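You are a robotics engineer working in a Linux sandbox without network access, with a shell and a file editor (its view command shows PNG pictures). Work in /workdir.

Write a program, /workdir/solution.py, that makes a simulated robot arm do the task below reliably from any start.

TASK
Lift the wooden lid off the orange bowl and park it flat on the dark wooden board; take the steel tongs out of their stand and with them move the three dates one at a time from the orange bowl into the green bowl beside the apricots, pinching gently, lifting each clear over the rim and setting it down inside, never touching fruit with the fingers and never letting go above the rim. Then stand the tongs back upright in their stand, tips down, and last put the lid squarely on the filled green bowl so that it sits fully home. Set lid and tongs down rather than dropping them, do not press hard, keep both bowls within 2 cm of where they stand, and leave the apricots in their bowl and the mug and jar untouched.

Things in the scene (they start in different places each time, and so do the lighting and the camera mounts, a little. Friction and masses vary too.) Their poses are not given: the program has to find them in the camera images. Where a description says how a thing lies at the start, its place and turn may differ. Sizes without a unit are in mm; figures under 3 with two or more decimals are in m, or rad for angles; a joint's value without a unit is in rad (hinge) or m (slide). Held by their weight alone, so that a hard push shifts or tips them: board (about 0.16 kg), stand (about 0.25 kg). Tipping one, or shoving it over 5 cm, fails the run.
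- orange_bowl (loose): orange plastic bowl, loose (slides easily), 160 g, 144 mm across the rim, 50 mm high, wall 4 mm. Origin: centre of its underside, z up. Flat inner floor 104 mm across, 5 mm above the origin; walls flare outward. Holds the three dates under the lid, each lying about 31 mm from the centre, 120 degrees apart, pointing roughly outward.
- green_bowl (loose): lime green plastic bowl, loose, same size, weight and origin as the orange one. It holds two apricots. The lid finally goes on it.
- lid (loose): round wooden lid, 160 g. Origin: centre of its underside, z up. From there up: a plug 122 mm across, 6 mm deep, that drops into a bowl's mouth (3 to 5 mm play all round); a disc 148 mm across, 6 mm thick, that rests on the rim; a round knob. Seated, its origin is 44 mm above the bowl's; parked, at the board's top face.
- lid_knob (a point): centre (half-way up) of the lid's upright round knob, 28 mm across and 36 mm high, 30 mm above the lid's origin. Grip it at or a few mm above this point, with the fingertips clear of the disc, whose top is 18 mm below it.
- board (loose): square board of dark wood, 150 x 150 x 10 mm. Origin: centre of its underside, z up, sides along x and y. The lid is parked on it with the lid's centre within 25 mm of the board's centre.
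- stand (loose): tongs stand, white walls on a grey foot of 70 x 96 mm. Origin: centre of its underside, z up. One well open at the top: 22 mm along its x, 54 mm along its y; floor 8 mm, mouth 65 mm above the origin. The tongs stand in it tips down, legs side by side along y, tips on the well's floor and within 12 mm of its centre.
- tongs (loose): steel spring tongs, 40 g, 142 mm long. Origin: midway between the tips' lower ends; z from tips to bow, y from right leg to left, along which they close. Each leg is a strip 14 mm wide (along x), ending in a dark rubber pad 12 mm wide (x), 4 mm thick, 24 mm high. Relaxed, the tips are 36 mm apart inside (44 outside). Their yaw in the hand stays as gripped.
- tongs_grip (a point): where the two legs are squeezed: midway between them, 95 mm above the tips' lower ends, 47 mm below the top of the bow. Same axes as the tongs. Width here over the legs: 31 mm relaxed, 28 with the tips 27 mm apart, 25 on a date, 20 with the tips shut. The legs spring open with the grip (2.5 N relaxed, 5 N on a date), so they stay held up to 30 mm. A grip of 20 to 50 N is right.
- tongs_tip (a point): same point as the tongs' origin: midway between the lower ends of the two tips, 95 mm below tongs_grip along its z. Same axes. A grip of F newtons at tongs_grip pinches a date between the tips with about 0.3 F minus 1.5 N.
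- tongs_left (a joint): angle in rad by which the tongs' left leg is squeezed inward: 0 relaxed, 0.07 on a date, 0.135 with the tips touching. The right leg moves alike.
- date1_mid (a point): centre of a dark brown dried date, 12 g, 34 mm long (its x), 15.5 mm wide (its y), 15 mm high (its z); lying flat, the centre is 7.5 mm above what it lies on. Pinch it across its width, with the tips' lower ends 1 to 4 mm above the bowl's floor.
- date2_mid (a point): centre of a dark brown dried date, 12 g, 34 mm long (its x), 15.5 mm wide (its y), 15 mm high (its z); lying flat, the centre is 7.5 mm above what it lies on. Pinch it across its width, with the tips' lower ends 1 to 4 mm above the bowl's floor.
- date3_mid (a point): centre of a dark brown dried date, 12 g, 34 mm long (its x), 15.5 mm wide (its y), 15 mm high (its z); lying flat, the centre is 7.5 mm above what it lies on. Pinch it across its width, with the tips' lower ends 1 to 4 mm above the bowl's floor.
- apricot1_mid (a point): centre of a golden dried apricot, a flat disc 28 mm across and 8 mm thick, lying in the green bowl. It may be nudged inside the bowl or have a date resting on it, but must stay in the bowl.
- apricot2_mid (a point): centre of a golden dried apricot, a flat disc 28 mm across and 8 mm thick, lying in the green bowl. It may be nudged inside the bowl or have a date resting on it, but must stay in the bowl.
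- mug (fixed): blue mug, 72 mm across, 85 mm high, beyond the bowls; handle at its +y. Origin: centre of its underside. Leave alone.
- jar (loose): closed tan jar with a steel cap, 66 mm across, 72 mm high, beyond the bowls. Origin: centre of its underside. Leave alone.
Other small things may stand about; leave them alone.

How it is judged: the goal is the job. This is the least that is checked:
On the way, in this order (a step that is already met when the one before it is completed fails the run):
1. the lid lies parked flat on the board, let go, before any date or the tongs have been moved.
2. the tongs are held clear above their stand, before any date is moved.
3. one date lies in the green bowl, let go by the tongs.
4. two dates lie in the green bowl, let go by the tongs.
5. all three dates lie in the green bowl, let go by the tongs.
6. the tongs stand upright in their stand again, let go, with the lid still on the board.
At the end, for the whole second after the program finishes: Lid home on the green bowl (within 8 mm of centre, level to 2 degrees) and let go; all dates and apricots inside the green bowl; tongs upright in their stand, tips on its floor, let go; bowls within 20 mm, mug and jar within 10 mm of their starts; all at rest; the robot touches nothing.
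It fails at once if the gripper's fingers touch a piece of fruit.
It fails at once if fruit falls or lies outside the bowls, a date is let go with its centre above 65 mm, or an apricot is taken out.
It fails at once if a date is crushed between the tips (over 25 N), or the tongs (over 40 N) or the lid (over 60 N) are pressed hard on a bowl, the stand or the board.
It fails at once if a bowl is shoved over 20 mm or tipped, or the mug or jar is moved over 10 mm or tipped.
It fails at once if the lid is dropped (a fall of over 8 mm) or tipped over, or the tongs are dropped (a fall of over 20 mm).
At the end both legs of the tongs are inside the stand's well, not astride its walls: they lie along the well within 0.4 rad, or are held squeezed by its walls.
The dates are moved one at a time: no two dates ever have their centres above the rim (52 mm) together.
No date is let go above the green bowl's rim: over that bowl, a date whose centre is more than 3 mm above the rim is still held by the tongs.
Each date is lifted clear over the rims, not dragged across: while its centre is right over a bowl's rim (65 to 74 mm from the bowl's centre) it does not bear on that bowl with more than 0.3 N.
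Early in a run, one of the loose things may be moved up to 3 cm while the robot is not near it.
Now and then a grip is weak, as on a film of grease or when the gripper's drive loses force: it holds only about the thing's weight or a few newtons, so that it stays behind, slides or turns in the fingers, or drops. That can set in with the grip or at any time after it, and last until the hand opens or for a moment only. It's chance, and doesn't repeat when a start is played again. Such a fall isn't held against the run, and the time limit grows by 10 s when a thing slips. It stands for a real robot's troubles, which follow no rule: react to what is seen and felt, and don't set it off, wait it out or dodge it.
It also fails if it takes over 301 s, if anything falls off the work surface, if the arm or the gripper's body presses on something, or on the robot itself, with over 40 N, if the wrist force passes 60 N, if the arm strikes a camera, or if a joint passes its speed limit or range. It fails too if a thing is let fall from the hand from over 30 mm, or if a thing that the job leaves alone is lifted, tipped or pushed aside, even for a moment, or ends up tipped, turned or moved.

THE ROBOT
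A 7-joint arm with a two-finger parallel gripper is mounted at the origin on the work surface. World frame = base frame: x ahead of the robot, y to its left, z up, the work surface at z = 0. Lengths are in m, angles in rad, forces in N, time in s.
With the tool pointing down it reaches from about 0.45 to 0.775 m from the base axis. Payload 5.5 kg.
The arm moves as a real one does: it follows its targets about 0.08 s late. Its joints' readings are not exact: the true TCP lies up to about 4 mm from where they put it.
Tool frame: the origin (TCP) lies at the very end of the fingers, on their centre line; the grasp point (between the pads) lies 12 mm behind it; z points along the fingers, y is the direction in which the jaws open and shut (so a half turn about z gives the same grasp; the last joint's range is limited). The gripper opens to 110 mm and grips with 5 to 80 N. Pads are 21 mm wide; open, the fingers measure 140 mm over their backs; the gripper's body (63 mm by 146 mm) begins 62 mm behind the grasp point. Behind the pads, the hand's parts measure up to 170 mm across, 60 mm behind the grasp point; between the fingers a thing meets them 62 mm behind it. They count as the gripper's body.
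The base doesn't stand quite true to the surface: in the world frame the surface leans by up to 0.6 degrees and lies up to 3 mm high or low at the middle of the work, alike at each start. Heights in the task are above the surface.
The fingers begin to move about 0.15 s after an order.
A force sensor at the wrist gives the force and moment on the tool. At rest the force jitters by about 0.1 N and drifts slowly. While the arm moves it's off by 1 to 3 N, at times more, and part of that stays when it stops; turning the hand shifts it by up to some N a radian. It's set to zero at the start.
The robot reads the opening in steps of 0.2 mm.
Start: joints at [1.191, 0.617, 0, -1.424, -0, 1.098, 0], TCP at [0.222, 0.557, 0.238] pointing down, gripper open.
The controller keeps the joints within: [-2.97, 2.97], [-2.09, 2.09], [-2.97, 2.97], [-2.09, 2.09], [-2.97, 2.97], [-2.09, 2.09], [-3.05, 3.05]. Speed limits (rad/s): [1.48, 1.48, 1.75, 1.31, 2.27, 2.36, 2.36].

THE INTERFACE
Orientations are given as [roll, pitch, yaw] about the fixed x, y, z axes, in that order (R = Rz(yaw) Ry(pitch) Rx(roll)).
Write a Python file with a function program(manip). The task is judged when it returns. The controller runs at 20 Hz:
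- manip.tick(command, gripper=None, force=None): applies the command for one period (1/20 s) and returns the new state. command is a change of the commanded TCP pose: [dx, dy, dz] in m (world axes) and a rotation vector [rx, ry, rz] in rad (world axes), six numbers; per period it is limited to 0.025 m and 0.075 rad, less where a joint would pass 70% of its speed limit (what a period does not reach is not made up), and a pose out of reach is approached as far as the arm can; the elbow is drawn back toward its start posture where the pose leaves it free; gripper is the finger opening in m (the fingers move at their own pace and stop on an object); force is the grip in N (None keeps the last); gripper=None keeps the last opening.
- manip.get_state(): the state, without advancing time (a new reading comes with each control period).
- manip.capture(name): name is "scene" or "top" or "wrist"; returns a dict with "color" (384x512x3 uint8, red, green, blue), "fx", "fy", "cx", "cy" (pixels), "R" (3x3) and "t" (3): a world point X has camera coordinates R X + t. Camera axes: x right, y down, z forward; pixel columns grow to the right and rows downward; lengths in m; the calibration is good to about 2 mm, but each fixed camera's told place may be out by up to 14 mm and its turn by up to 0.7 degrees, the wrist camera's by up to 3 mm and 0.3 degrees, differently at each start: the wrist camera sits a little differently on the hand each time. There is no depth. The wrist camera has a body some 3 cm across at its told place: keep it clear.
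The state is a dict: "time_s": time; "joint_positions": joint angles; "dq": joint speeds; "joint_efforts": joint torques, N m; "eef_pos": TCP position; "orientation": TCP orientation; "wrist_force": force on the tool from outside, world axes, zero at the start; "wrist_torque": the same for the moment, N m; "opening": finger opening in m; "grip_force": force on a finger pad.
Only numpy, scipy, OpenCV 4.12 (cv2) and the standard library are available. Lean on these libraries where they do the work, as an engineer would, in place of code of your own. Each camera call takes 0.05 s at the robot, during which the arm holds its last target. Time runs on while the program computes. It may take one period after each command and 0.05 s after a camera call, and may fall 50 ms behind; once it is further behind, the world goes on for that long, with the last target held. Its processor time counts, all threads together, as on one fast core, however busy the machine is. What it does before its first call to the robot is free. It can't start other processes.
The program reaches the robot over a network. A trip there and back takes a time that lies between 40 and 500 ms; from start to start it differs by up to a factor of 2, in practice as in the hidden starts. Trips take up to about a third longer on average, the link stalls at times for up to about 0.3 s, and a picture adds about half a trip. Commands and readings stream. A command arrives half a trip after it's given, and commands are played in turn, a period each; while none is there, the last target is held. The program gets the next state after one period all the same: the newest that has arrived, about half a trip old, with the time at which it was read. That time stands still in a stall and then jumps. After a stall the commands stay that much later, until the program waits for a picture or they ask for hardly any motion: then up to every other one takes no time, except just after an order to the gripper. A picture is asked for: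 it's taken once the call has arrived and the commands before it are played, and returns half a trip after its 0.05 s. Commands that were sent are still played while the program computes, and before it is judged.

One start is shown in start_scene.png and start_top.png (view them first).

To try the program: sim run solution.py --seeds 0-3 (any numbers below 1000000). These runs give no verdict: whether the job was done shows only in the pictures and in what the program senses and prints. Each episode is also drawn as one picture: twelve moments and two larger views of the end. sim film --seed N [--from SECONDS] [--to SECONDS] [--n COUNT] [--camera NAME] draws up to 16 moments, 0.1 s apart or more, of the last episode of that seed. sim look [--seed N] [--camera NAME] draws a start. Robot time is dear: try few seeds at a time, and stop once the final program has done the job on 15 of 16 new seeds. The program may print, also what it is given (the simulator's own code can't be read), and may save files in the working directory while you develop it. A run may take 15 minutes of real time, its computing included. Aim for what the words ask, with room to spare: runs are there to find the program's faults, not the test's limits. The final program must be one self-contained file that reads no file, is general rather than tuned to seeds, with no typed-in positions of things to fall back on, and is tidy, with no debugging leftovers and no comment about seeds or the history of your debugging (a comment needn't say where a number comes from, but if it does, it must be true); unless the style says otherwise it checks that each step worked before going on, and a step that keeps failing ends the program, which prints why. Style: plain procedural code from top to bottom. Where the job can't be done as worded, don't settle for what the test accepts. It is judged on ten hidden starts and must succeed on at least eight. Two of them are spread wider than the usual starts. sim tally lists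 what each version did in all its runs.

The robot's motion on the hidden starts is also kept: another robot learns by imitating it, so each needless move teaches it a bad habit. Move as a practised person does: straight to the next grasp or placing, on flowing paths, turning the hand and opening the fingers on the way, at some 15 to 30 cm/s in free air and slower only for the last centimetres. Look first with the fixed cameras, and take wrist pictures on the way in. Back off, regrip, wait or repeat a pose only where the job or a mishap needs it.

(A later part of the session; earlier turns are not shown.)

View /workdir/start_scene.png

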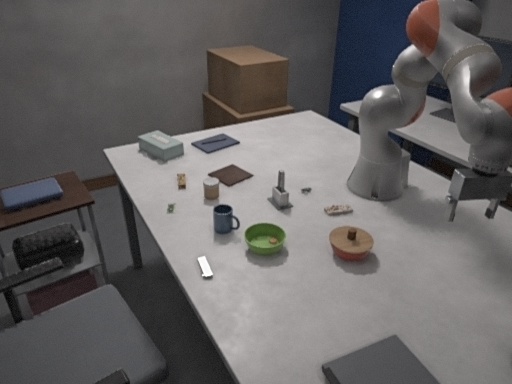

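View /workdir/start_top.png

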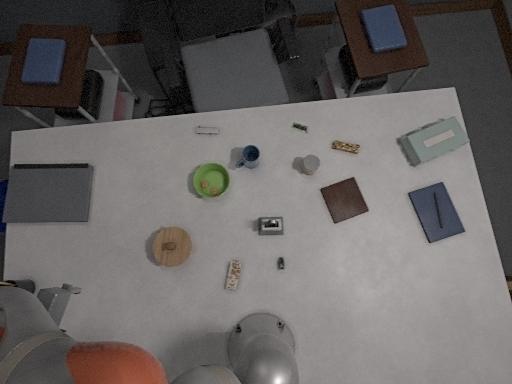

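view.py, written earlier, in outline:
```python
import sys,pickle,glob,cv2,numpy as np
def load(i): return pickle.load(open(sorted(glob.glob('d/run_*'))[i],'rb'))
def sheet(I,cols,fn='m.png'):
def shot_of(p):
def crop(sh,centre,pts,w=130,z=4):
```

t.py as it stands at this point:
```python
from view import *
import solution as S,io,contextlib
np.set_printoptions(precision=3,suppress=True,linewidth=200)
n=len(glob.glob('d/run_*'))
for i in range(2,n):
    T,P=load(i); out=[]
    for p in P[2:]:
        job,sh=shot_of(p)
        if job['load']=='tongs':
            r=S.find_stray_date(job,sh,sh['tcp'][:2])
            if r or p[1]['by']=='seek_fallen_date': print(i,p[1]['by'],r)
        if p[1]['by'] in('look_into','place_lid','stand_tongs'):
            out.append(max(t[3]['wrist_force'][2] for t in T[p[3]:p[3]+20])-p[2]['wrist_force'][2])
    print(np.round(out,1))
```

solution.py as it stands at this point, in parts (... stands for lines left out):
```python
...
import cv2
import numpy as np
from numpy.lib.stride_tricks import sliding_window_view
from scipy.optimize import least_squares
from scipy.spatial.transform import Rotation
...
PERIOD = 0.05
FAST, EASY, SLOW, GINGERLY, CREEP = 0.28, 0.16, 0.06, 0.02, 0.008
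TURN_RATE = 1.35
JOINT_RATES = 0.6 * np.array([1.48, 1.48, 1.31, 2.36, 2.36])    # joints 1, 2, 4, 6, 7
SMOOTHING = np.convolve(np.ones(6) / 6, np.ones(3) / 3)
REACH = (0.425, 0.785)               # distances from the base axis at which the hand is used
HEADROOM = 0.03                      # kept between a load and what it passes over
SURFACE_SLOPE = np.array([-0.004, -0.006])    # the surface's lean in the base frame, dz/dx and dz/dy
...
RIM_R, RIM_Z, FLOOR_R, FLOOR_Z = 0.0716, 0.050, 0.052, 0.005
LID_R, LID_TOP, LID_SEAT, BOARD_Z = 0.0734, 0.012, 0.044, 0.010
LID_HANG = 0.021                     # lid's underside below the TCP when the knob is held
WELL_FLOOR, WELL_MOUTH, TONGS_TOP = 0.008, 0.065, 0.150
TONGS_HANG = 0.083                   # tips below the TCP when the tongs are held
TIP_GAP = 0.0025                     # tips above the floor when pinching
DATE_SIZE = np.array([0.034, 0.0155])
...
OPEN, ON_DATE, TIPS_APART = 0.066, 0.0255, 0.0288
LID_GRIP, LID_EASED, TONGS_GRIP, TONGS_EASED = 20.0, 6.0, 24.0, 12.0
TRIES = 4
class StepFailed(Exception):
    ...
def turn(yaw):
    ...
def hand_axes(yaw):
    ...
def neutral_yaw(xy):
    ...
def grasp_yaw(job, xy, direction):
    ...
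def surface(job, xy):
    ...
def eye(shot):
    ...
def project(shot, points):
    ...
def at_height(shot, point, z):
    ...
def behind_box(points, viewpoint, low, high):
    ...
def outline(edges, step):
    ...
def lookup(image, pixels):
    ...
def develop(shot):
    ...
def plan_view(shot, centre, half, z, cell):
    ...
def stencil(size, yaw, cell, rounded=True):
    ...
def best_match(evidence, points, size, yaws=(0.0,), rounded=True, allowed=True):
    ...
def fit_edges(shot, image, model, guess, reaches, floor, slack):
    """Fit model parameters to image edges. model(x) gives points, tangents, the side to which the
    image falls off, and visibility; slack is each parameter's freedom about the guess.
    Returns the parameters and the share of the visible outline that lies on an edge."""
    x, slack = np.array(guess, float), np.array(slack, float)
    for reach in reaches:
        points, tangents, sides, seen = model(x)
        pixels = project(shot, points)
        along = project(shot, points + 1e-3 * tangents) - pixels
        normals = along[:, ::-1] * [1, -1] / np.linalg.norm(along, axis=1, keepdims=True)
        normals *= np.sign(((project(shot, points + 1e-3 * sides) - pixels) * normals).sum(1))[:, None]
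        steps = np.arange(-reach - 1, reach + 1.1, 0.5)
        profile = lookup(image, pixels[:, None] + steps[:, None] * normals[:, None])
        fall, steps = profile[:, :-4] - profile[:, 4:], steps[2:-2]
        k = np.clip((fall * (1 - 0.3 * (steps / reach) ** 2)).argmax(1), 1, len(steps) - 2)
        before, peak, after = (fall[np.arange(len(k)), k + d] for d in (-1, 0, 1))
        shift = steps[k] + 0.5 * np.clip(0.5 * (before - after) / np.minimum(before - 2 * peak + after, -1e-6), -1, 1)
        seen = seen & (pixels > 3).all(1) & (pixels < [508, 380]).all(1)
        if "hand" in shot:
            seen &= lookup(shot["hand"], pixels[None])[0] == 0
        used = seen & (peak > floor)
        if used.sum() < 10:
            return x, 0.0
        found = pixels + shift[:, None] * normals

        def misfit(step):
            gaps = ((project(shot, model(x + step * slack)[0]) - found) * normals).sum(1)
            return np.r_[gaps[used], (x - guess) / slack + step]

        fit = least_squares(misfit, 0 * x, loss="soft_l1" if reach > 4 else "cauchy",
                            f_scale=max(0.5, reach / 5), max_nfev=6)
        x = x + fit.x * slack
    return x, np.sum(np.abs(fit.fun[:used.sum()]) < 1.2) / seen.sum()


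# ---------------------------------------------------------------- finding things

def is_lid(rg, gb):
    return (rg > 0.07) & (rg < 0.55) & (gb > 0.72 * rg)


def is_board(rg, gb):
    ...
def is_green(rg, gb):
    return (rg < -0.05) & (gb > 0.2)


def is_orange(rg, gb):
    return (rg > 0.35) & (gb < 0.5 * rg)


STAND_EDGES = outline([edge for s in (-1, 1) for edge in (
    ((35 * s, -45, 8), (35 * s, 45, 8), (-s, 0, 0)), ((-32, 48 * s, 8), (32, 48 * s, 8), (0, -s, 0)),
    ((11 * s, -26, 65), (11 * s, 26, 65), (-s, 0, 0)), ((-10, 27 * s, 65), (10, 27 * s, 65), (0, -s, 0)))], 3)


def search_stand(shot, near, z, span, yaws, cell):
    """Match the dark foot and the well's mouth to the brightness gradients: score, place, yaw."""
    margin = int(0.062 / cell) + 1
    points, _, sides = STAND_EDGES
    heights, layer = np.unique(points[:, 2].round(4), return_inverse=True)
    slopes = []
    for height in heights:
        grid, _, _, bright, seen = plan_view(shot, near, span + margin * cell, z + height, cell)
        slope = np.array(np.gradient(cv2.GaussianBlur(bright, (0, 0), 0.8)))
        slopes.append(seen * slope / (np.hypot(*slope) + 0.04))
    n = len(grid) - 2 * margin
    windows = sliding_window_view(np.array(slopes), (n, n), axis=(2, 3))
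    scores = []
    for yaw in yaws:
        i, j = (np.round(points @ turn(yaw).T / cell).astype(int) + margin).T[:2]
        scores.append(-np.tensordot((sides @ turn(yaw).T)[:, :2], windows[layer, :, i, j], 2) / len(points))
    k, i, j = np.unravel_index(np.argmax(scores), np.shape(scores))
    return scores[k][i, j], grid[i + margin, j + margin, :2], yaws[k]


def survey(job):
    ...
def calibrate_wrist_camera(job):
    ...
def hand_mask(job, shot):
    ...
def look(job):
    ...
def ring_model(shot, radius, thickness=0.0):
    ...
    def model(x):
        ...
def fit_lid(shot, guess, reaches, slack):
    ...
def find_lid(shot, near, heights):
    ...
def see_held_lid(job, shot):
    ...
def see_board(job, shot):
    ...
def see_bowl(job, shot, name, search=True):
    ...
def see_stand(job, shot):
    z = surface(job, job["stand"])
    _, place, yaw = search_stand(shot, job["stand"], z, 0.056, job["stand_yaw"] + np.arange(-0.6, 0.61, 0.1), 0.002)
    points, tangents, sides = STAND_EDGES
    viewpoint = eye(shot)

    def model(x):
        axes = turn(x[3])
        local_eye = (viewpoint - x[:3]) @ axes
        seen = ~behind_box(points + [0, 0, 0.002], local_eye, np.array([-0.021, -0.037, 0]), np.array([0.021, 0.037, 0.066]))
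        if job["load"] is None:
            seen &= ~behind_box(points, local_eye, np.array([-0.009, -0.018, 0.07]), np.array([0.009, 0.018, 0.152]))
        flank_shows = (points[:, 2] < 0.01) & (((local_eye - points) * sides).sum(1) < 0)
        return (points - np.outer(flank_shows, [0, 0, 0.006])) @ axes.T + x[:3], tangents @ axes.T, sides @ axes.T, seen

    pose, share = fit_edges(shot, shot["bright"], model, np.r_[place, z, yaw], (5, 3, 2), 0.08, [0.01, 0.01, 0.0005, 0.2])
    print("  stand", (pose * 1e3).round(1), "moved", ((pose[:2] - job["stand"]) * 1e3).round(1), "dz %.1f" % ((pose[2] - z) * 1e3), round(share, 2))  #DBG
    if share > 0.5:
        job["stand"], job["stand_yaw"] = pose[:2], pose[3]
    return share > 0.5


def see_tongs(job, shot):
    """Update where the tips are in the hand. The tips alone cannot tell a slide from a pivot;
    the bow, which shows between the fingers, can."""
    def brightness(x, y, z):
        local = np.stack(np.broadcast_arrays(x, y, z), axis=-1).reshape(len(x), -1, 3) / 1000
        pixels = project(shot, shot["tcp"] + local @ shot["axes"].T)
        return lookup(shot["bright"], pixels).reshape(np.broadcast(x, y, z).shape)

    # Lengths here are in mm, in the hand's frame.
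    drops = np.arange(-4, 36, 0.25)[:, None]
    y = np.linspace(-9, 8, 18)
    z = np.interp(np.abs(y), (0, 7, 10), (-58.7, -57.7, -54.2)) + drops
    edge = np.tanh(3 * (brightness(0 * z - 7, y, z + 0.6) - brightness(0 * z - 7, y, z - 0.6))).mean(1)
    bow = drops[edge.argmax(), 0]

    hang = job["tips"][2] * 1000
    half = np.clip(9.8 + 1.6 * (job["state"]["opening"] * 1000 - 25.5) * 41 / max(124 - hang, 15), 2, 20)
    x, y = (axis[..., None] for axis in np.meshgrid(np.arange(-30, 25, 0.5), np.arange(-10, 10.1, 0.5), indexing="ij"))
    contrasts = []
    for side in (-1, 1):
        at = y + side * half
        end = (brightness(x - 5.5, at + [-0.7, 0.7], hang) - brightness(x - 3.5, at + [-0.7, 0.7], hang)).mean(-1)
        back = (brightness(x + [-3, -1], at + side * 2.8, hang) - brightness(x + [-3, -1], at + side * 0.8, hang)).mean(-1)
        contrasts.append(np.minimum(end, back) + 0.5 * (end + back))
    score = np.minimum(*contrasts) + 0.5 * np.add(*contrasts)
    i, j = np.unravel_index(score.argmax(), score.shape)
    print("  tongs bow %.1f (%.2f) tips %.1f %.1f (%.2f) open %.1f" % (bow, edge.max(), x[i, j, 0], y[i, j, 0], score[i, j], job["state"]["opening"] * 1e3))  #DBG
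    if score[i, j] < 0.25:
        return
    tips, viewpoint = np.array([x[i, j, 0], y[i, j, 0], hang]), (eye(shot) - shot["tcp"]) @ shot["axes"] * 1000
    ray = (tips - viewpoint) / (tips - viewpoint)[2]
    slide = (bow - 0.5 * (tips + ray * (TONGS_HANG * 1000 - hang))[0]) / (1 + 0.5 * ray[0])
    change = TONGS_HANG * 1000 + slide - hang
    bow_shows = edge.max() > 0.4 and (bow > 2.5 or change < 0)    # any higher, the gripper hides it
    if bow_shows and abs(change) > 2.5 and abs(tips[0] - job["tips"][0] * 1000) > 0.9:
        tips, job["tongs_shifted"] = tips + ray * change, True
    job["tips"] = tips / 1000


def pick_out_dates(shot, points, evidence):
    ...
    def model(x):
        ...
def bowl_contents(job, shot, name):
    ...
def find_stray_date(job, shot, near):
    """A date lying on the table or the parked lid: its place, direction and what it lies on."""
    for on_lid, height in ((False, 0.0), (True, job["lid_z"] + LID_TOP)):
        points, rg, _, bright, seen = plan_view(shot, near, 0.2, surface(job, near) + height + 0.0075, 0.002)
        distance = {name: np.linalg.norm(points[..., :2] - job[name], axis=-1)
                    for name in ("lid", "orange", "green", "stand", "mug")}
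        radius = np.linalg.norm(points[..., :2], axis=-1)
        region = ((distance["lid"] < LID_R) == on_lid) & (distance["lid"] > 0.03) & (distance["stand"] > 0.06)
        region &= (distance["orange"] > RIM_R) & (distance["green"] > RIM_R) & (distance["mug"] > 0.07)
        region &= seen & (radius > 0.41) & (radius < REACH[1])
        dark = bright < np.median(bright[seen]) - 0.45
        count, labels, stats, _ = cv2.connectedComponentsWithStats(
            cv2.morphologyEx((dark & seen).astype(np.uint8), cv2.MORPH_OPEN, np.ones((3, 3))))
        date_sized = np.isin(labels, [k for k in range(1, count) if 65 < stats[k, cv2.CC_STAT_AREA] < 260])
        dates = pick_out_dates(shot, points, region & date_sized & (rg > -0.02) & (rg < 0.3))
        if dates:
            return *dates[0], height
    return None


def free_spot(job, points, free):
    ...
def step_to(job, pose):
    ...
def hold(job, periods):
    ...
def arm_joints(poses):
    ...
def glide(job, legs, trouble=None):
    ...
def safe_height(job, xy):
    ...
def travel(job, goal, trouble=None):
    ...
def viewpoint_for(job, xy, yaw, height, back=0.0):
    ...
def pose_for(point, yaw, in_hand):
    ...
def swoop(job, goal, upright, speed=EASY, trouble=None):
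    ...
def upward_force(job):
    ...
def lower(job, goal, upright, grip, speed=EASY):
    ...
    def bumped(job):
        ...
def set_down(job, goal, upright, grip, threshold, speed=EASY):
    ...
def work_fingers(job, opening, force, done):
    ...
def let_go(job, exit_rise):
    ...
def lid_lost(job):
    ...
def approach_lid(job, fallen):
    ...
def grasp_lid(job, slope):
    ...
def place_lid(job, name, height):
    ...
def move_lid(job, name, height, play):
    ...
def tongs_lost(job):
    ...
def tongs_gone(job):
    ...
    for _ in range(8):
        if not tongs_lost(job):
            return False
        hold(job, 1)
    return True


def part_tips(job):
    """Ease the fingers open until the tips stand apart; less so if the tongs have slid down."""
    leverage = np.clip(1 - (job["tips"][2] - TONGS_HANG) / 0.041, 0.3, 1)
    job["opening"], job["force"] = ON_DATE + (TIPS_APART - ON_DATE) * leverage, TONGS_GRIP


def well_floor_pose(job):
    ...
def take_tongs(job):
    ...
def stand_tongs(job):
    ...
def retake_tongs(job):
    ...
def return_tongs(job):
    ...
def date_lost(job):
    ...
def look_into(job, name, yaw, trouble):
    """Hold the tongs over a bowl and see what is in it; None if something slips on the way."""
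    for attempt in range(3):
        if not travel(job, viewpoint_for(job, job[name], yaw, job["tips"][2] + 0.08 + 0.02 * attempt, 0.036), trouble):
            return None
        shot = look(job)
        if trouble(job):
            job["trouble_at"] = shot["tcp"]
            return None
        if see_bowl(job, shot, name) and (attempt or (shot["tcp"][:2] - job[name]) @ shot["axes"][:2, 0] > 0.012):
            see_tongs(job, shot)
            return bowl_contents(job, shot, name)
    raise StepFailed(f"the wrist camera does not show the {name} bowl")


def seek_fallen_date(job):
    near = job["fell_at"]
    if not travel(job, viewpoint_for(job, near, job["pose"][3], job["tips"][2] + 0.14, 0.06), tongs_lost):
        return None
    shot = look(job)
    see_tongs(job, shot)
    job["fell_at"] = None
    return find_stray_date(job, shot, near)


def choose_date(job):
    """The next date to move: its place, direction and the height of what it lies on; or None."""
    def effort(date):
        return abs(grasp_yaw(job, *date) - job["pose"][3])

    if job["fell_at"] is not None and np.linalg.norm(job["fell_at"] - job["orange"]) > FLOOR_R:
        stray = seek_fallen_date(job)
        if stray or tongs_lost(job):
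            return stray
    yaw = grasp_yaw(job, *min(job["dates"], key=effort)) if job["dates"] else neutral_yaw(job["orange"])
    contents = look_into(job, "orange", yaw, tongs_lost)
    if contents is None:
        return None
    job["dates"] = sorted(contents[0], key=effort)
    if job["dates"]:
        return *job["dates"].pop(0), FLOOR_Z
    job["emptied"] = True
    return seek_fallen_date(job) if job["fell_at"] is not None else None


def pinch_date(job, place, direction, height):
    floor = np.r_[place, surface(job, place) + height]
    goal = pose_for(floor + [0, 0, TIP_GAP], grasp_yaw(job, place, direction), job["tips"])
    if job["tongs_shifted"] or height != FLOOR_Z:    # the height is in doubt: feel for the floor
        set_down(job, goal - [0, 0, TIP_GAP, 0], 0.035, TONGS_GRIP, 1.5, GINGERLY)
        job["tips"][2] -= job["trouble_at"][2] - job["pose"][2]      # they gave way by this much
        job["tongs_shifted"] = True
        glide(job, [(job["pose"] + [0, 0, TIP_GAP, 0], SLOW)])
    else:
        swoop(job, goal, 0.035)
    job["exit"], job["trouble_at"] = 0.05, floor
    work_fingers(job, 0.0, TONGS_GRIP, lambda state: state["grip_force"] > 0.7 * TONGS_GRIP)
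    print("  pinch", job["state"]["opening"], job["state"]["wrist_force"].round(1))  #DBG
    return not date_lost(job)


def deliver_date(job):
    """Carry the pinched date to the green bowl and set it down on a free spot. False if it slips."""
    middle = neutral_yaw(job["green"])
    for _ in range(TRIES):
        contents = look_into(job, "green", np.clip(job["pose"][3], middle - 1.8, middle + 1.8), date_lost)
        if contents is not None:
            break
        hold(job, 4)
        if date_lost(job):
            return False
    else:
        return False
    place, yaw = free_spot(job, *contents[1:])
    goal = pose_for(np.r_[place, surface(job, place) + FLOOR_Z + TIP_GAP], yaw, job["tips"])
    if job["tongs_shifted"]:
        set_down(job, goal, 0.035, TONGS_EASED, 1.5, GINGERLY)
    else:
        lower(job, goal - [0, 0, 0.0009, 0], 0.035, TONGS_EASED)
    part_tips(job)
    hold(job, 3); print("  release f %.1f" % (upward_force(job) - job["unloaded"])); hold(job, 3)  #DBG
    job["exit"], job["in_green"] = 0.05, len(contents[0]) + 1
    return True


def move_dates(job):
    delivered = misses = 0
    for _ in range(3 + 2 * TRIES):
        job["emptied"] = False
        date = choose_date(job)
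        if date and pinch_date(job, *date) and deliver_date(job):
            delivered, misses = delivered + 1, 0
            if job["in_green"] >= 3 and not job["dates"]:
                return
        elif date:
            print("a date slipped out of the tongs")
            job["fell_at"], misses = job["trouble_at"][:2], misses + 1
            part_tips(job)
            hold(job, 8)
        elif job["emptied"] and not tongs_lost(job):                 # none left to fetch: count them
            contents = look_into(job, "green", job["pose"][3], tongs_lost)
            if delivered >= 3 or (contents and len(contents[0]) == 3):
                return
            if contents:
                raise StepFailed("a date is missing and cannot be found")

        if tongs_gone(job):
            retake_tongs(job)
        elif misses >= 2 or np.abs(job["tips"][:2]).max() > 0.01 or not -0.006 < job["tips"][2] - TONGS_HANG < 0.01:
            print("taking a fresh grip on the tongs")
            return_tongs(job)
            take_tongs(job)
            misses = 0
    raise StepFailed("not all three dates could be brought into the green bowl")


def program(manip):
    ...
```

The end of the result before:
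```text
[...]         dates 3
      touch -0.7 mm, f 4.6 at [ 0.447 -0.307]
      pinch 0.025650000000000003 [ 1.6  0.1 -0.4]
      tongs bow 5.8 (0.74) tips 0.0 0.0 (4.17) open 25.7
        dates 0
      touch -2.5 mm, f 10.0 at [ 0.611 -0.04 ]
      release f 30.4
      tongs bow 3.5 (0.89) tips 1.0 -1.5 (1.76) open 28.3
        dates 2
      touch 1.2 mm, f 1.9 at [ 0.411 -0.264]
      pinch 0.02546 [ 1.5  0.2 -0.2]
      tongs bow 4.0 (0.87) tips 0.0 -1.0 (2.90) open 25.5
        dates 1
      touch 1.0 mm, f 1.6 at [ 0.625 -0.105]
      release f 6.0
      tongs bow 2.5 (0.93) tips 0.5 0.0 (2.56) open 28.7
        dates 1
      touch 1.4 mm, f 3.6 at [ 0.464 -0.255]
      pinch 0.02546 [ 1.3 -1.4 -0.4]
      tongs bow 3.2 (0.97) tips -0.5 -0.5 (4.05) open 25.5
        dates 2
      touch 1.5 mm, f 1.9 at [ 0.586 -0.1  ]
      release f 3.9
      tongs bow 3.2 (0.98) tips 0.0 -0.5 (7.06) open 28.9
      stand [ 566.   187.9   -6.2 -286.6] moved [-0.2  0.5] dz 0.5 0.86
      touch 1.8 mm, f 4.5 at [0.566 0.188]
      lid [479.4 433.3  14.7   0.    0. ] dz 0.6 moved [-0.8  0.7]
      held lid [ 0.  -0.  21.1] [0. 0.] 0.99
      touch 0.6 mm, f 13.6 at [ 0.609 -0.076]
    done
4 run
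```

```bash
cd /workdir; cat > t.py <<'E'
from view import *
import solution as S,io,contextlib
np.set_printoptions(precision=3,suppress=True,linewidth=200)
n=len(glob.glob('d/run_*')); I=[]
fe=S.fit_edges; last={}
def spy(shot,im,model,*a):
    x,q=fe(shot,im,model,*a); last.update(m=model,x=x); return x,q
S.fit_edges=spy
for i in range(2,n):
    T,P=load(i); print(i)
    L=[p for p in P[2:] if p[1]['by'] in('take_tongs','stand_tongs')][:2]
    for p in L:
        job,sh=shot_of(p); S.see_stand(job,sh); pts,_,_,seen=last['m'](last['x'])
        if i in (4,6,7,8,12,13,16,17,18,19): I.append(crop(sh,last['x'][:3]+[0,0,.05],pts[seen],130,3))
sheet(I,5)
E
python3 t.py
```

View /workdir/m.png

```text
2
  stand [ 507.9  242.7   -7.5 -109.4] moved [-14.1   1.7] dz 1.5 1.0
  stand [ 507.6  242.8   -8.  -110.1] moved [-0.3  0.2] dz 0.9 0.96
3
  stand [ 546.8 -411.6   -4.   -66.9] moved [ 14.8 -19.6] dz 1.7 0.97
  stand [ 547.1 -411.2   -3.1  -73.6] moved [0.2 0.3] dz 2.5 0.82
4
  stand [ 520.5 -184.9   -4.2 -470. ] moved [-0.5  2.1] dz 1.4 0.89
  stand [ 520.2 -184.7   -3.5 -463.7] moved [-0.5  0.3] dz 2.1 0.75
5
  stand [538.7 405.7  -8.8 356.3] moved [ 4.7 10.7] dz -1.3 0.99
  stand [538.7 405.7  -8.8 355.2] moved [0. 0.] dz -1.3 0.85
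6
  stand [ 641.2  224.8   -7.7 -253.6] moved [10.2  4.8] dz -0.1 0.99
  stand [ 641.   225.1   -6.9 -258.3] moved [-0.3  0.3] dz 0.8 0.86
7
  stand [ 598.5 -115.5   -4.8  551.3] moved [5.5 4.5] dz 0.0 1.0
  stand [ 598.7 -115.7   -4.6  554.2] moved [ 0.2 -0.2] dz 0.3 1.0
8
  stand [454.4 410.7  -9.  -48.1] moved [-2.6 12.7] dz -1.9 0.91
  stand [453.6 410.8  -7.1 -46.8] moved [-0.8  0.1] dz 0.0 0.89
9
  stand [543.2 -44.3  -5.2 570.8] moved [-11.8   0.7] dz 0.0 1.0
  stand [543.2 -44.1  -5.1 569.6] moved [-0.1  0.2] dz 0.1 1.0
10
  stand [ 459.8 -403.1   -3.5  301. ] moved [ 7.8 -6.1] dz -1.2 0.93
  stand [ 459.8 -403.5   -2.5  297.2] moved [-0.  -0.5] dz -0.2 0.9
11
  stand [ 385.  -399.4   -2.2    3.5] moved [17.   0.6] dz 0.1 0.95
  stand [ 384.6 -400.1   -2.2   10.5] moved [-0.4 -0.7] dz 0.1 0.87
12
  stand [ 342.4 -274.6   -3.4   55.9] moved [ 0.4 -2. ] dz -0.9 0.91
  stand [ 342.2 -274.4   -2.7   58.2] moved [-0.2  0.3] dz -0.1 0.83
13
  stand [ 368.4 -438.1   -3.5  107.1] moved [-4.4  3.1] dz -1.9 0.99
  stand [ 371.6 -438.2   -3.1  107.3] moved [ 3.2 -0. ] dz -1.5 0.7
14
  stand [ 615.8   21.4   -6.  -315. ] moved [ 9.1 -0.2] dz -0.0 0.96
  stand [ 615.9   20.8   -5.9 -316.1] moved [ 0.1 -0.6] dz 0.1 0.96
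15
  stand [ 486.8 -350.2   -4.   -20.6] moved [ 2.7 -5.9] dz -1.3 1.0
  stand [ 487.  -350.4   -2.6  -23.1] moved [ 0.2 -0.2] dz 0.0 1.0
16
  stand [ 342.3 -274.8   -3.8   56.3] moved [ 0.3 -2.2] dz -1.1 0.91
  stand [ 342.4 -275.2   -4.    56. ] moved [ 0.1 -0.4] dz -1.3 1.0
17
  stand [ 566.1  187.5   -6.8 -280.5] moved [-1.2 10.9] dz -0.2 0.98
  stand [ 566.   187.9   -6.2 -286.6] moved [-0.2  0.5] dz 0.5 0.86
18
  stand [ 602.3  146.8   -6.4 -404.3] moved [0.3 3.2] dz -0.1 0.88
  stand [ 601.9  146.6   -6.6 -391.9] moved [-0.4 -0.2] dz -0.2 0.87
19
  stand [454.6  24.4  -4.8 655.2] moved [-3.8  9.8] dz -0.2 0.87
  stand [456.5  26.   -4.6 639.4] moved [1.9 1.6] dz 0.1 0.8
```

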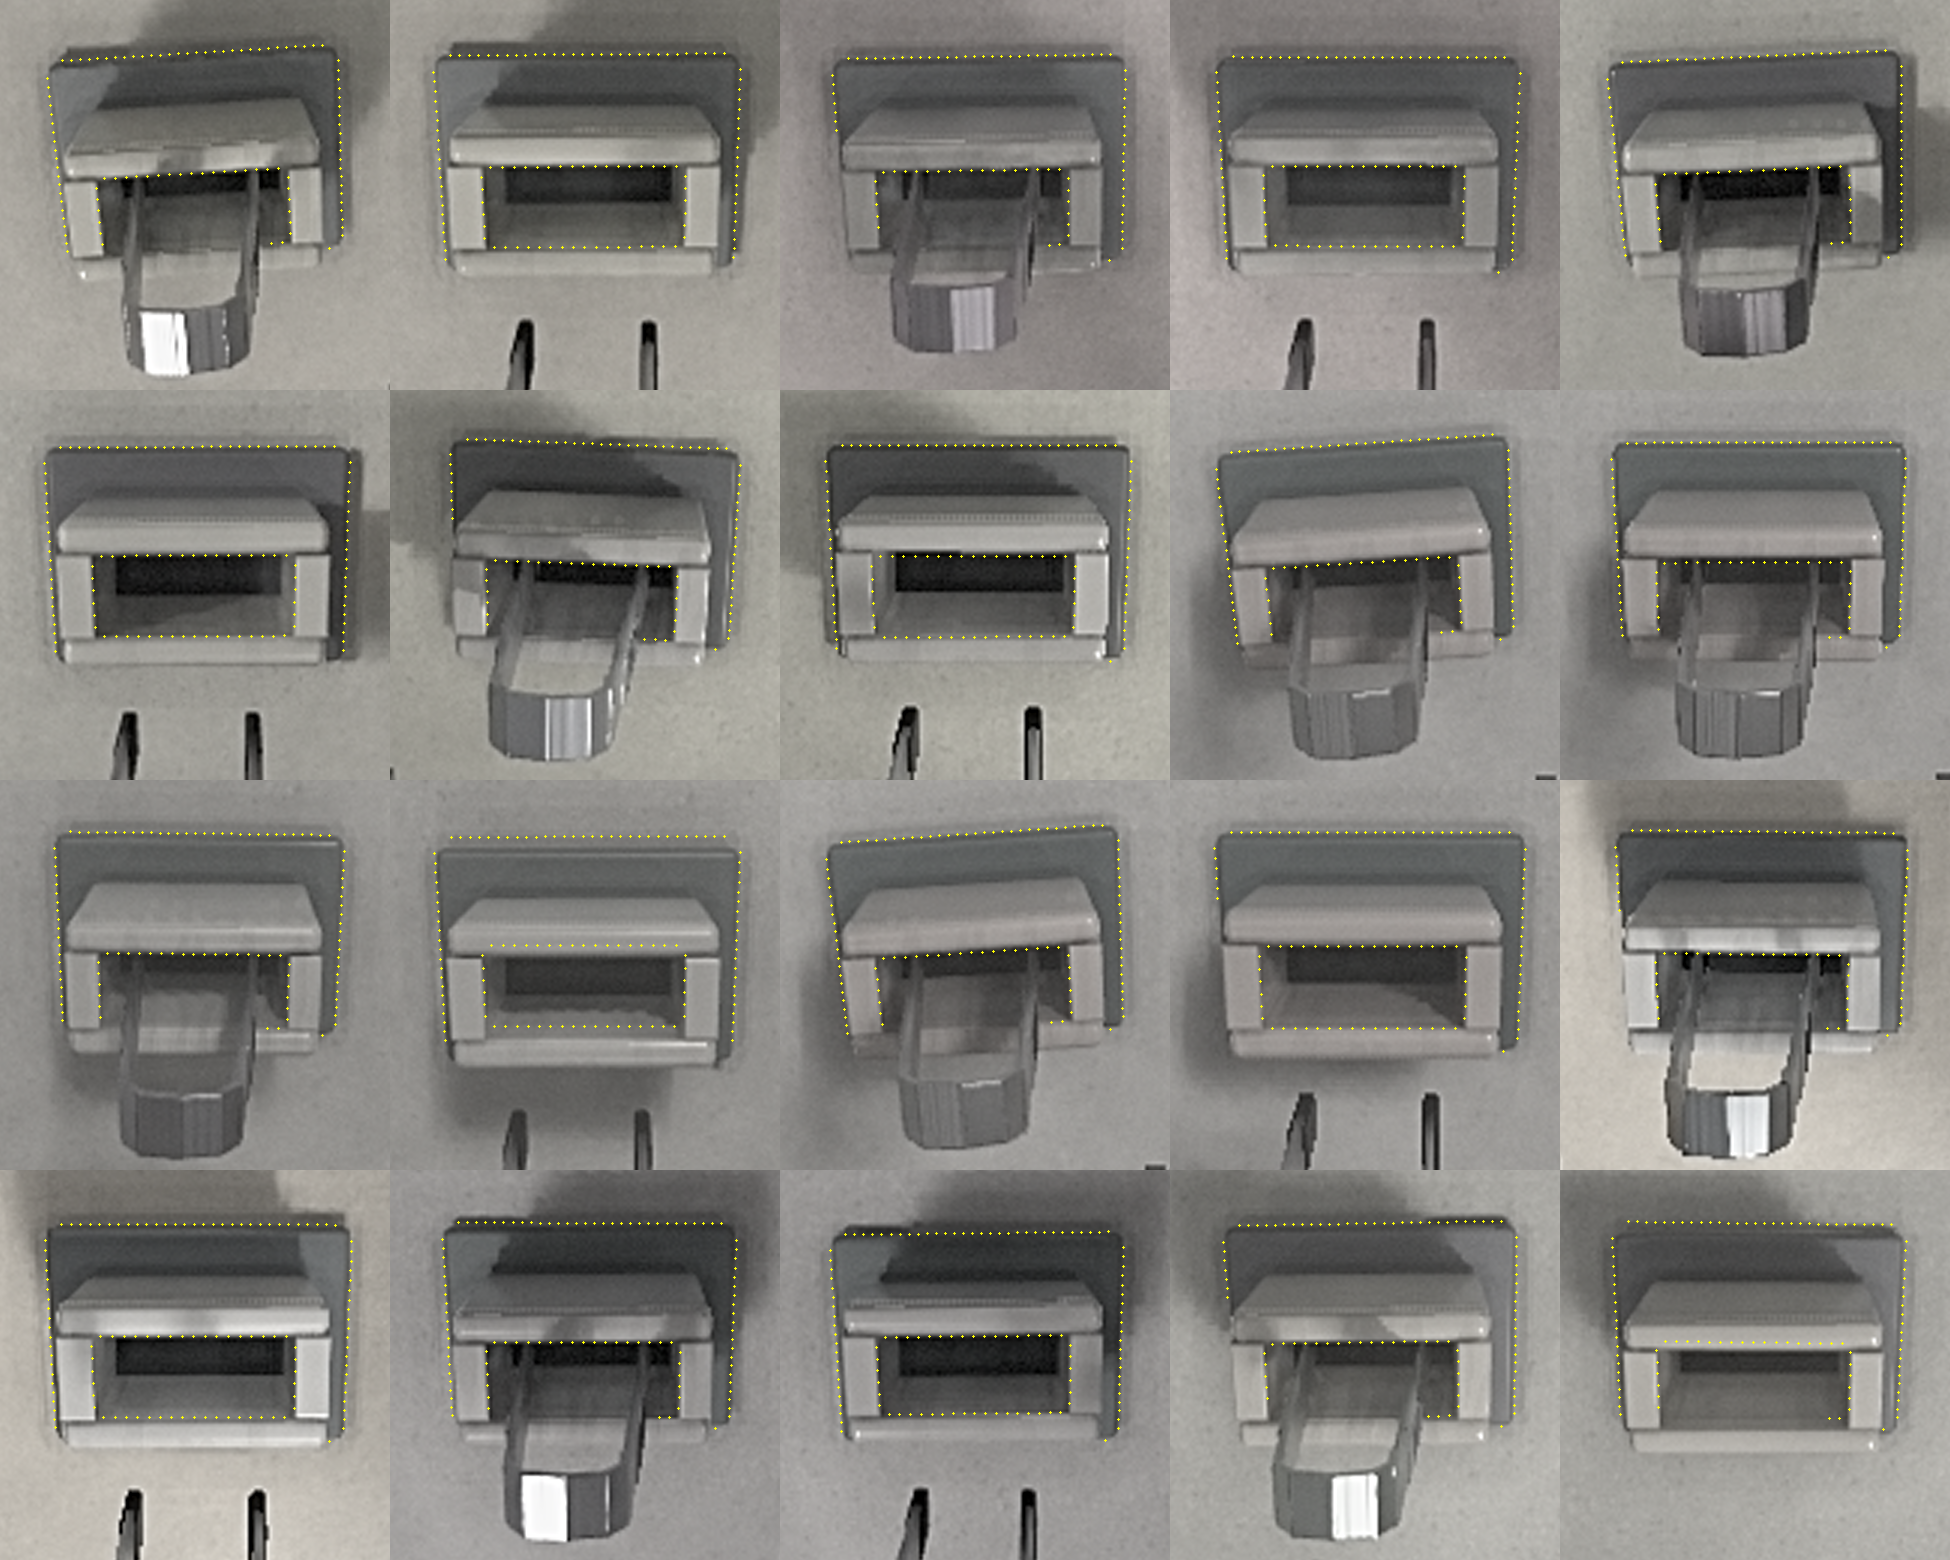

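```bash
cd /workdir; python3 - <<'E'
s=open('solution.py').read()
def cut(a,b,new):
    global s
    i=s.index(a); j=s.index(b,i) if b else len(s); s=s[:i]+new+s[j:]
def rep(a,b):
    global s
    assert s.count(a)==1,a; s=s.replace(a,b)
cut("        found = pixels + shift","# ---------------------------------------------------------------- finding",'''        found, weights = pixels + shift[:, None] * normals, np.minimum(peak[used] / (5 * floor), 1)

        def misfit(step):
            gaps = ((project(shot, model(x + step * slack)[0]) - found) * normals).sum(1)
            return np.r_[weights * gaps[used], (x - guess) / slack + step]

        fit = least_squares(misfit, 0 * x, loss="soft_l1" if reach > 4 else "cauchy",
                            f_scale=max(0.5, reach / 5), max_nfev=6)
        x = x + fit.x * slack
    return x, np.sum(np.abs(fit.fun[:len(weights)] / weights) < 1.2) / seen.sum()


''')
cut("STAND_EDGES = ","def search_stand",'''STAND_EDGES = np.concatenate([
    outline([((35 * s, -45, 8), (35 * s, 45, 8), (-s, 0, 0)) for s in (-1, 1)]            # the foot
            + [((-32, 48 * s, 8), (32, 48 * s, 8), (0, -s, 0)) for s in (-1, 1)], 3),
    outline([((11 * s, -26, 65), (11 * s, 26, 65), (-s, 0, 0)) for s in (-1, 1)]          # the well's mouth
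            + [((-10, 27 * s, 65), (10, 27 * s, 65), (0, -s, 0)) for s in (-1, 1)], 1.7)], axis=1)


''')
rep("(5, 3, 2), 0.08, [0.01, 0.01, 0.0005, 0.2])","(6, 5, 3, 2), 0.1, [0.01, 0.01, 0.0002, 0.2])")
cut("        dark = bright < np.median","    return None\n\n\ndef free_spot",'''        dark = bright < np.median(bright[seen]) - 0.45
        count, labels, stats, _ = cv2.connectedComponentsWithStats(
            cv2.morphologyEx((dark & seen).astype(np.uint8), cv2.MORPH_OPEN, np.ones((3, 3))))
        date_sized = np.isin(labels, [k for k in range(1, count) if 65 < stats[k, cv2.CC_STAT_AREA] < 260])
        for place, direction in pick_out_dates(shot, points, region & date_sized & (rg > -0.02) & (rg < 0.3)):
            size = np.linalg.norm(((points[..., :2] - place) @ turn(direction)[:2, :2]) / (DATE_SIZE / 2), axis=-1)
            body, around = size < 0.85, (size > 1.25) & (size < 1.8)
            print("    stray", place.round(3), "%.2f %.2f %.2f %.2f"%(np.percentile(bright[around], 10) - np.percentile(bright[body], 70),seen[around].mean(),np.median(rg[body]),np.median(rg[around])))  #DBG
            if seen[around].all() and np.percentile(bright[around], 10) - np.percentile(bright[body], 70) > 0.2:
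                return place, direction, height
''')
rep("    score = np.minimum(*contrasts) + 0.5 * np.add(*contrasts)\n","    score = np.minimum(*contrasts) + 0.5 * np.add(*contrasts)\n    score -= 0.02 * np.hypot(x - job[\"tips\"][0] * 1000, y - job[\"tips\"][1] * 1000)[..., 0]\n")
rep("if score[i, j] < 0.25:","if score[i, j] < 0.9:")
rep('''    if job["tongs_shifted"]:
        set_down(job, goal, 0.035, TONGS_EASED, 1.5, GINGERLY)
    else:
        lower(job, goal - [0, 0, 0.0009, 0], 0.035, TONGS_EASED)
''','''    lower(job, goal - [0, 0, 0.0009, 0], 0.035, TONGS_EASED, GINGERLY if job["tongs_shifted"] else EASY)
''')
rep('''        set_down(job, goal - [0, 0, TIP_GAP, 0], 0.035, TONGS_GRIP, 1.5, GINGERLY)
        job["tips"][2] -= job["trouble_at"][2] - job["pose"][2]      # they gave way by this much
        job["tongs_shifted"] = True
''','''        touch = set_down(job, goal - [0, 0, TIP_GAP, 0], 0.035, TONGS_GRIP, 1.5, GINGERLY)
        job["tongs_shifted"] = abs(touch) > 0.004
        if job["tongs_shifted"]:                     # not the floor: they gave way by the overrun
            job["tips"][2] -= job["trouble_at"][2] - job["pose"][2]
        else:
            job["tips"][2] = job["pose"][2] - floor[2]
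''')
rep('''def part_tips(job):''','''def tongs_awry(job):
    """True if the tongs have moved too far in the fingers to pinch well."""
    return np.abs(job["tips"][:2]).max() > 0.01 or not -0.006 < job["tips"][2] - TONGS_HANG < 0.01


def part_tips(job):''')
rep('''misses >= 2 or np.abs(job["tips"][:2]).max() > 0.01 or not -0.006 < job["tips"][2] - TONGS_HANG < 0.01:''','misses >= 2 or tongs_awry(job):')
rep('''    if contents is None:
        return None
    job["dates"] =''','''    if contents is None or tongs_awry(job):
        return None
    job["dates"] =''')
open('solution.py','w').write(s)
E
python3 t.py | awk '{printf "%s%s",$0,(NR%3?" ":"\n")}'
cat > t2.py <<'E'
from view import *
import solution as S
np.set_printoptions(precision=3,suppress=True,linewidth=200)
for i in range(2,len(glob.glob('d/run_*'))):
    T,P=load(i); out=[]
    for p in P[2:]:
        job,sh=shot_of(p)
        if job['load']=='tongs':
            r=S.find_stray_date(job,sh,sh['tcp'][:2])
            if r or p[1]['by']=='seek_fallen_date': print(i,p[1]['by'],r and r[0])
E
python3 t2.py
```

```text
2   stand [ 507.7  242.9   -9.  -107. ] moved [-14.3   1.9] dz 0.0 1.0   stand [ 507.6  243.    -8.9 -109.5] moved [-0.3  0.4] dz 0.0 0.97
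3   stand [ 546.6 -411.5   -5.6  -69.5] moved [ 14.6 -19.5] dz 0.0 0.93   stand [ 547.3 -411.3   -2.3  -74.3] moved [0.3 0.3] dz 3.3 0.78
4   stand [ 520.2 -184.8   -5.6 -469.9] moved [-0.8  2.2] dz 0.0 0.9   stand [ 520.3 -184.8   -3.1 -464.2] moved [-0.4  0.2] dz 2.5 0.73
5   stand [539.4 405.9  -7.5 352.4] moved [ 5.4 10.9] dz -0.0 0.95   stand [539.2 405.8  -7.6 355.6] moved [0.5 0.1] dz -0.1 0.81
6   stand [ 641.6  224.6   -7.7 -254.5] moved [10.6  4.6] dz -0.0 0.97   stand [ 641.2  225.1   -7.7 -259.8] moved [-0.1  0.3] dz 0.0 0.8
7   stand [ 598.6 -115.5   -4.9  552.3] moved [5.6 4.5] dz 0.0 1.0   stand [ 598.7 -115.6   -4.9  556.7] moved [ 0.2 -0.1] dz 0.0 1.0
8   stand [455.2 410.8  -7.1 -59.3] moved [-1.8 12.8] dz -0.0 0.85   stand [453.7 410.8  -7.1 -44.5] moved [-0.7  0.1] dz -0.0 0.75
9   stand [543.4 -43.9  -5.3 569. ] moved [-11.6   1.1] dz -0.0 1.0   stand [543.3 -43.9  -5.2 572. ] moved [0.1 0.3] dz 0.0 1.0
10   stand [ 460.1 -402.9   -2.3  302.9] moved [ 8.1 -5.9] dz -0.0 0.95   stand [ 459.9 -403.4   -2.3  296.7] moved [ 0.1 -0.4] dz 0.0 0.89
11   stand [ 384.9 -399.3   -2.3    5.8] moved [16.9  0.7] dz 0.0 0.96   stand [ 384.6 -400.    -2.4    9. ] moved [-0.4 -0.6] dz 0.0 0.88
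12   stand [ 343.4 -274.6   -2.6   55.5] moved [ 1.4 -2. ] dz -0.0 0.9   stand [ 343.7 -274.3   -2.6   48.3] moved [1.3 0.4] dz -0.0 0.78
13   stand [ 369.3 -438.1   -1.6  106.7] moved [-3.5  3.1] dz -0.0 0.95   stand [ 368.9 -438.5   -1.6  107.8] moved [ 0.5 -0.4] dz -0.0 1.0
14   stand [ 616.    21.4   -5.9 -315.1] moved [ 9.3 -0.3] dz 0.0 0.91   stand [ 616.1   20.7   -6.  -312.8] moved [ 0.3 -0.7] dz 0.0 0.94
15   stand [ 487.2 -350.1   -2.7  -25.2] moved [ 3.2 -5.7] dz -0.0 1.0   stand [ 487.  -350.2   -2.6  -23.7] moved [0.2 0. ] dz 0.0 0.99
16   stand [ 343.3 -274.7   -2.7   54.7] moved [ 1.3 -2.1] dz -0.0 0.89   stand [ 343.  -275.1   -2.7   54.6] moved [ 0.7 -0.4] dz -0.0 1.0
17   stand [ 566.5  187.4   -6.7 -285. ] moved [-0.9 10.8] dz -0.0 0.94   stand [ 565.8  188.    -6.7 -285.1] moved [-0.3  0.6] dz 0.0 0.81
18   stand [ 602.5  146.8   -6.3 -403.2] moved [0.4 3.1] dz 0.0 0.9   stand [ 602.2  146.6   -6.4 -388.4] moved [-0.1 -0.3] dz -0.0 0.83
19   stand [454.8  24.7  -4.7 649.1] moved [-3.6 10.1] dz 0.0 0.87   stand [454.7  24.6  -4.7 647. ] moved [0.1 0.2] dz 0.0 0.74
    stray [0.545 0.128] -0.12 0.72 -0.01 -0.01
    stray [0.481 0.371] 0.35 1.00 0.14 0.12
3 move_date [0.481 0.371]
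    stray [ 0.677 -0.255] -0.09 0.67 0.09 0.01
    stray [ 0.686 -0.234] -0.20 0.62 0.12 0.11
    stray [ 0.713 -0.288] -0.12 1.00 0.11 0.01
    stray [ 0.719 -0.303] -0.08 0.98 0.11 0.01
    stray [ 0.485 -0.178] -0.03 0.66 0.17 0.15
    stray [ 0.487 -0.181] -0.04 0.68 0.17 0.15
    stray [ 0.684 -0.311] 0.05 1.00 0.11 0.02
    stray [0.521 0.106] -0.06 1.00 0.02 0.01
    stray [ 0.553 -0.317] -0.15 0.63 0.19 0.01
    stray [ 0.46  -0.244] -0.12 1.00 0.24 0.00
    stray [ 0.49 -0.24] -0.10 0.89 0.25 0.01
    stray [ 0.551 -0.087] -0.13 0.73 0.23 0.03
    stray [ 0.526 -0.082] -0.30 0.62 0.14 0.03
    stray [ 0.448 -0.235] -0.16 0.71 0.24 0.02
    stray [0.638 0.019] -0.06 0.70 -0.00 -0.00
    stray [0.524 0.1  ] -0.33 0.83 0.08 0.02
    stray [ 0.701 -0.018] -0.02 1.00 0.02 0.02
    stray [0.703 0.012] -0.05 1.00 0.02 0.01
    stray [0.594 0.232] -0.03 1.00 -0.01 -0.00
    stray [ 0.602 -0.014] -0.17 1.00 0.17 0.14
    stray [ 0.614 -0.025] -0.08 1.00 0.18 0.16
    stray [ 0.604 -0.016] -0.24 0.68 0.18 0.12
    stray [0.516 0.323] -0.20 0.93 0.15 0.09
    stray [0.425 0.112] 0.19 1.00 0.05 0.00
    stray [0.496 0.298] -0.33 1.00 0.07 0.08
12 seek_fallen_date None
    stray [0.426 0.11 ] 0.18 1.00 0.05 -0.00
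12 seek_fallen_date None
    stray [0.424 0.109] 0.18 1.00 0.05 0.00
    stray [0.479 0.209] -0.14 1.00 0.13 0.03
    stray [0.597 0.17 ] -0.20 1.00 0.10 0.02
12 seek_fallen_date None
    stray [0.597 0.171] -0.21 0.99 0.11 0.02
    stray [0.479 0.21 ] -0.13 1.00 0.14 0.03
    stray [0.424 0.119] 0.46 1.00 0.01 -0.00
12 seek_fallen_date [0.424 0.119]
    stray [0.424 0.109] 0.16 1.00 0.04 -0.00
    stray [0.477 0.21 ] -0.05 1.00 0.13 0.02
    stray [0.597 0.17 ] -0.21 1.00 0.10 0.02
12 seek_fallen_date None
    stray [0.477 0.211] -0.08 1.00 0.14 0.02
    stray [0.597 0.171] -0.21 0.96 0.11 0.02
    stray [0.424 0.118] 0.47 1.00 0.01 -0.00
12 seek_fallen_date [0.424 0.118]
    stray [0.425 0.109] 0.18 1.00 0.05 0.00
    stray [0.477 0.21 ] -0.05 1.00 0.13 0.02
    stray [0.597 0.17 ] -0.19 1.00 0.10 0.02
12 seek_fallen_date None
    stray [ 0.701 -0.292] 0.00 1.00 0.09 0.02
    stray [ 0.672 -0.274] -0.06 1.00 0.06 0.04
    stray [ 0.692 -0.297] -0.04 0.78 0.04 0.04
    stray [ 0.674 -0.272] -0.01 1.00 0.06 0.04
    stray [ 0.703 -0.279] -0.07 1.00 0.03 0.04
    stray [0.424 0.258] -0.11 0.61 0.06 0.00
    stray [ 0.703 -0.294] -0.05 1.00 0.09 0.02
    stray [ 0.672 -0.274] 0.01 1.00 0.06 0.04
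    stray [ 0.688 -0.299] -0.05 1.00 0.03 0.03
    stray [0.474 0.221] -0.11 0.64 0.12 0.13
    stray [ 0.7   -0.291] 0.02 1.00 0.09 0.03
    stray [ 0.703 -0.304] -0.08 1.00 0.10 0.02
    stray [0.504 0.104] 0.45 1.00 0.05 -0.00
15 seek_fallen_date [0.504 0.104]
    stray [0.504 0.103] 0.40 1.00 0.05 0.00
15 seek_fallen_date [0.504 0.103]
    stray [0.504 0.104] 0.31 1.00 0.06 -0.00
15 seek_fallen_date [0.504 0.104]
    stray [0.515 0.323] -0.21 0.97 0.15 0.09
    stray [0.433 0.117] 0.23 1.00 0.05 0.00
16 seek_fallen_date [0.433 0.117]
    stray [0.477 0.211] -0.08 1.00 0.14 0.02
    stray [0.597 0.171] -0.21 0.99 0.10 0.02
    stray [0.43  0.126] 0.50 1.00 0.01 -0.00
16 seek_fallen_date [0.43  0.126]
    stray [0.432 0.117] 0.21 1.00 0.05 -0.00
16 seek_fallen_date [0.432 0.117]
    stray [0.586 0.002] -0.10 1.00 -0.02 -0.01
    stray [0.62  0.002] -0.08 0.98 -0.02 -0.01
    stray [0.492 0.294] -0.05 1.00 -0.01 -0.00
```

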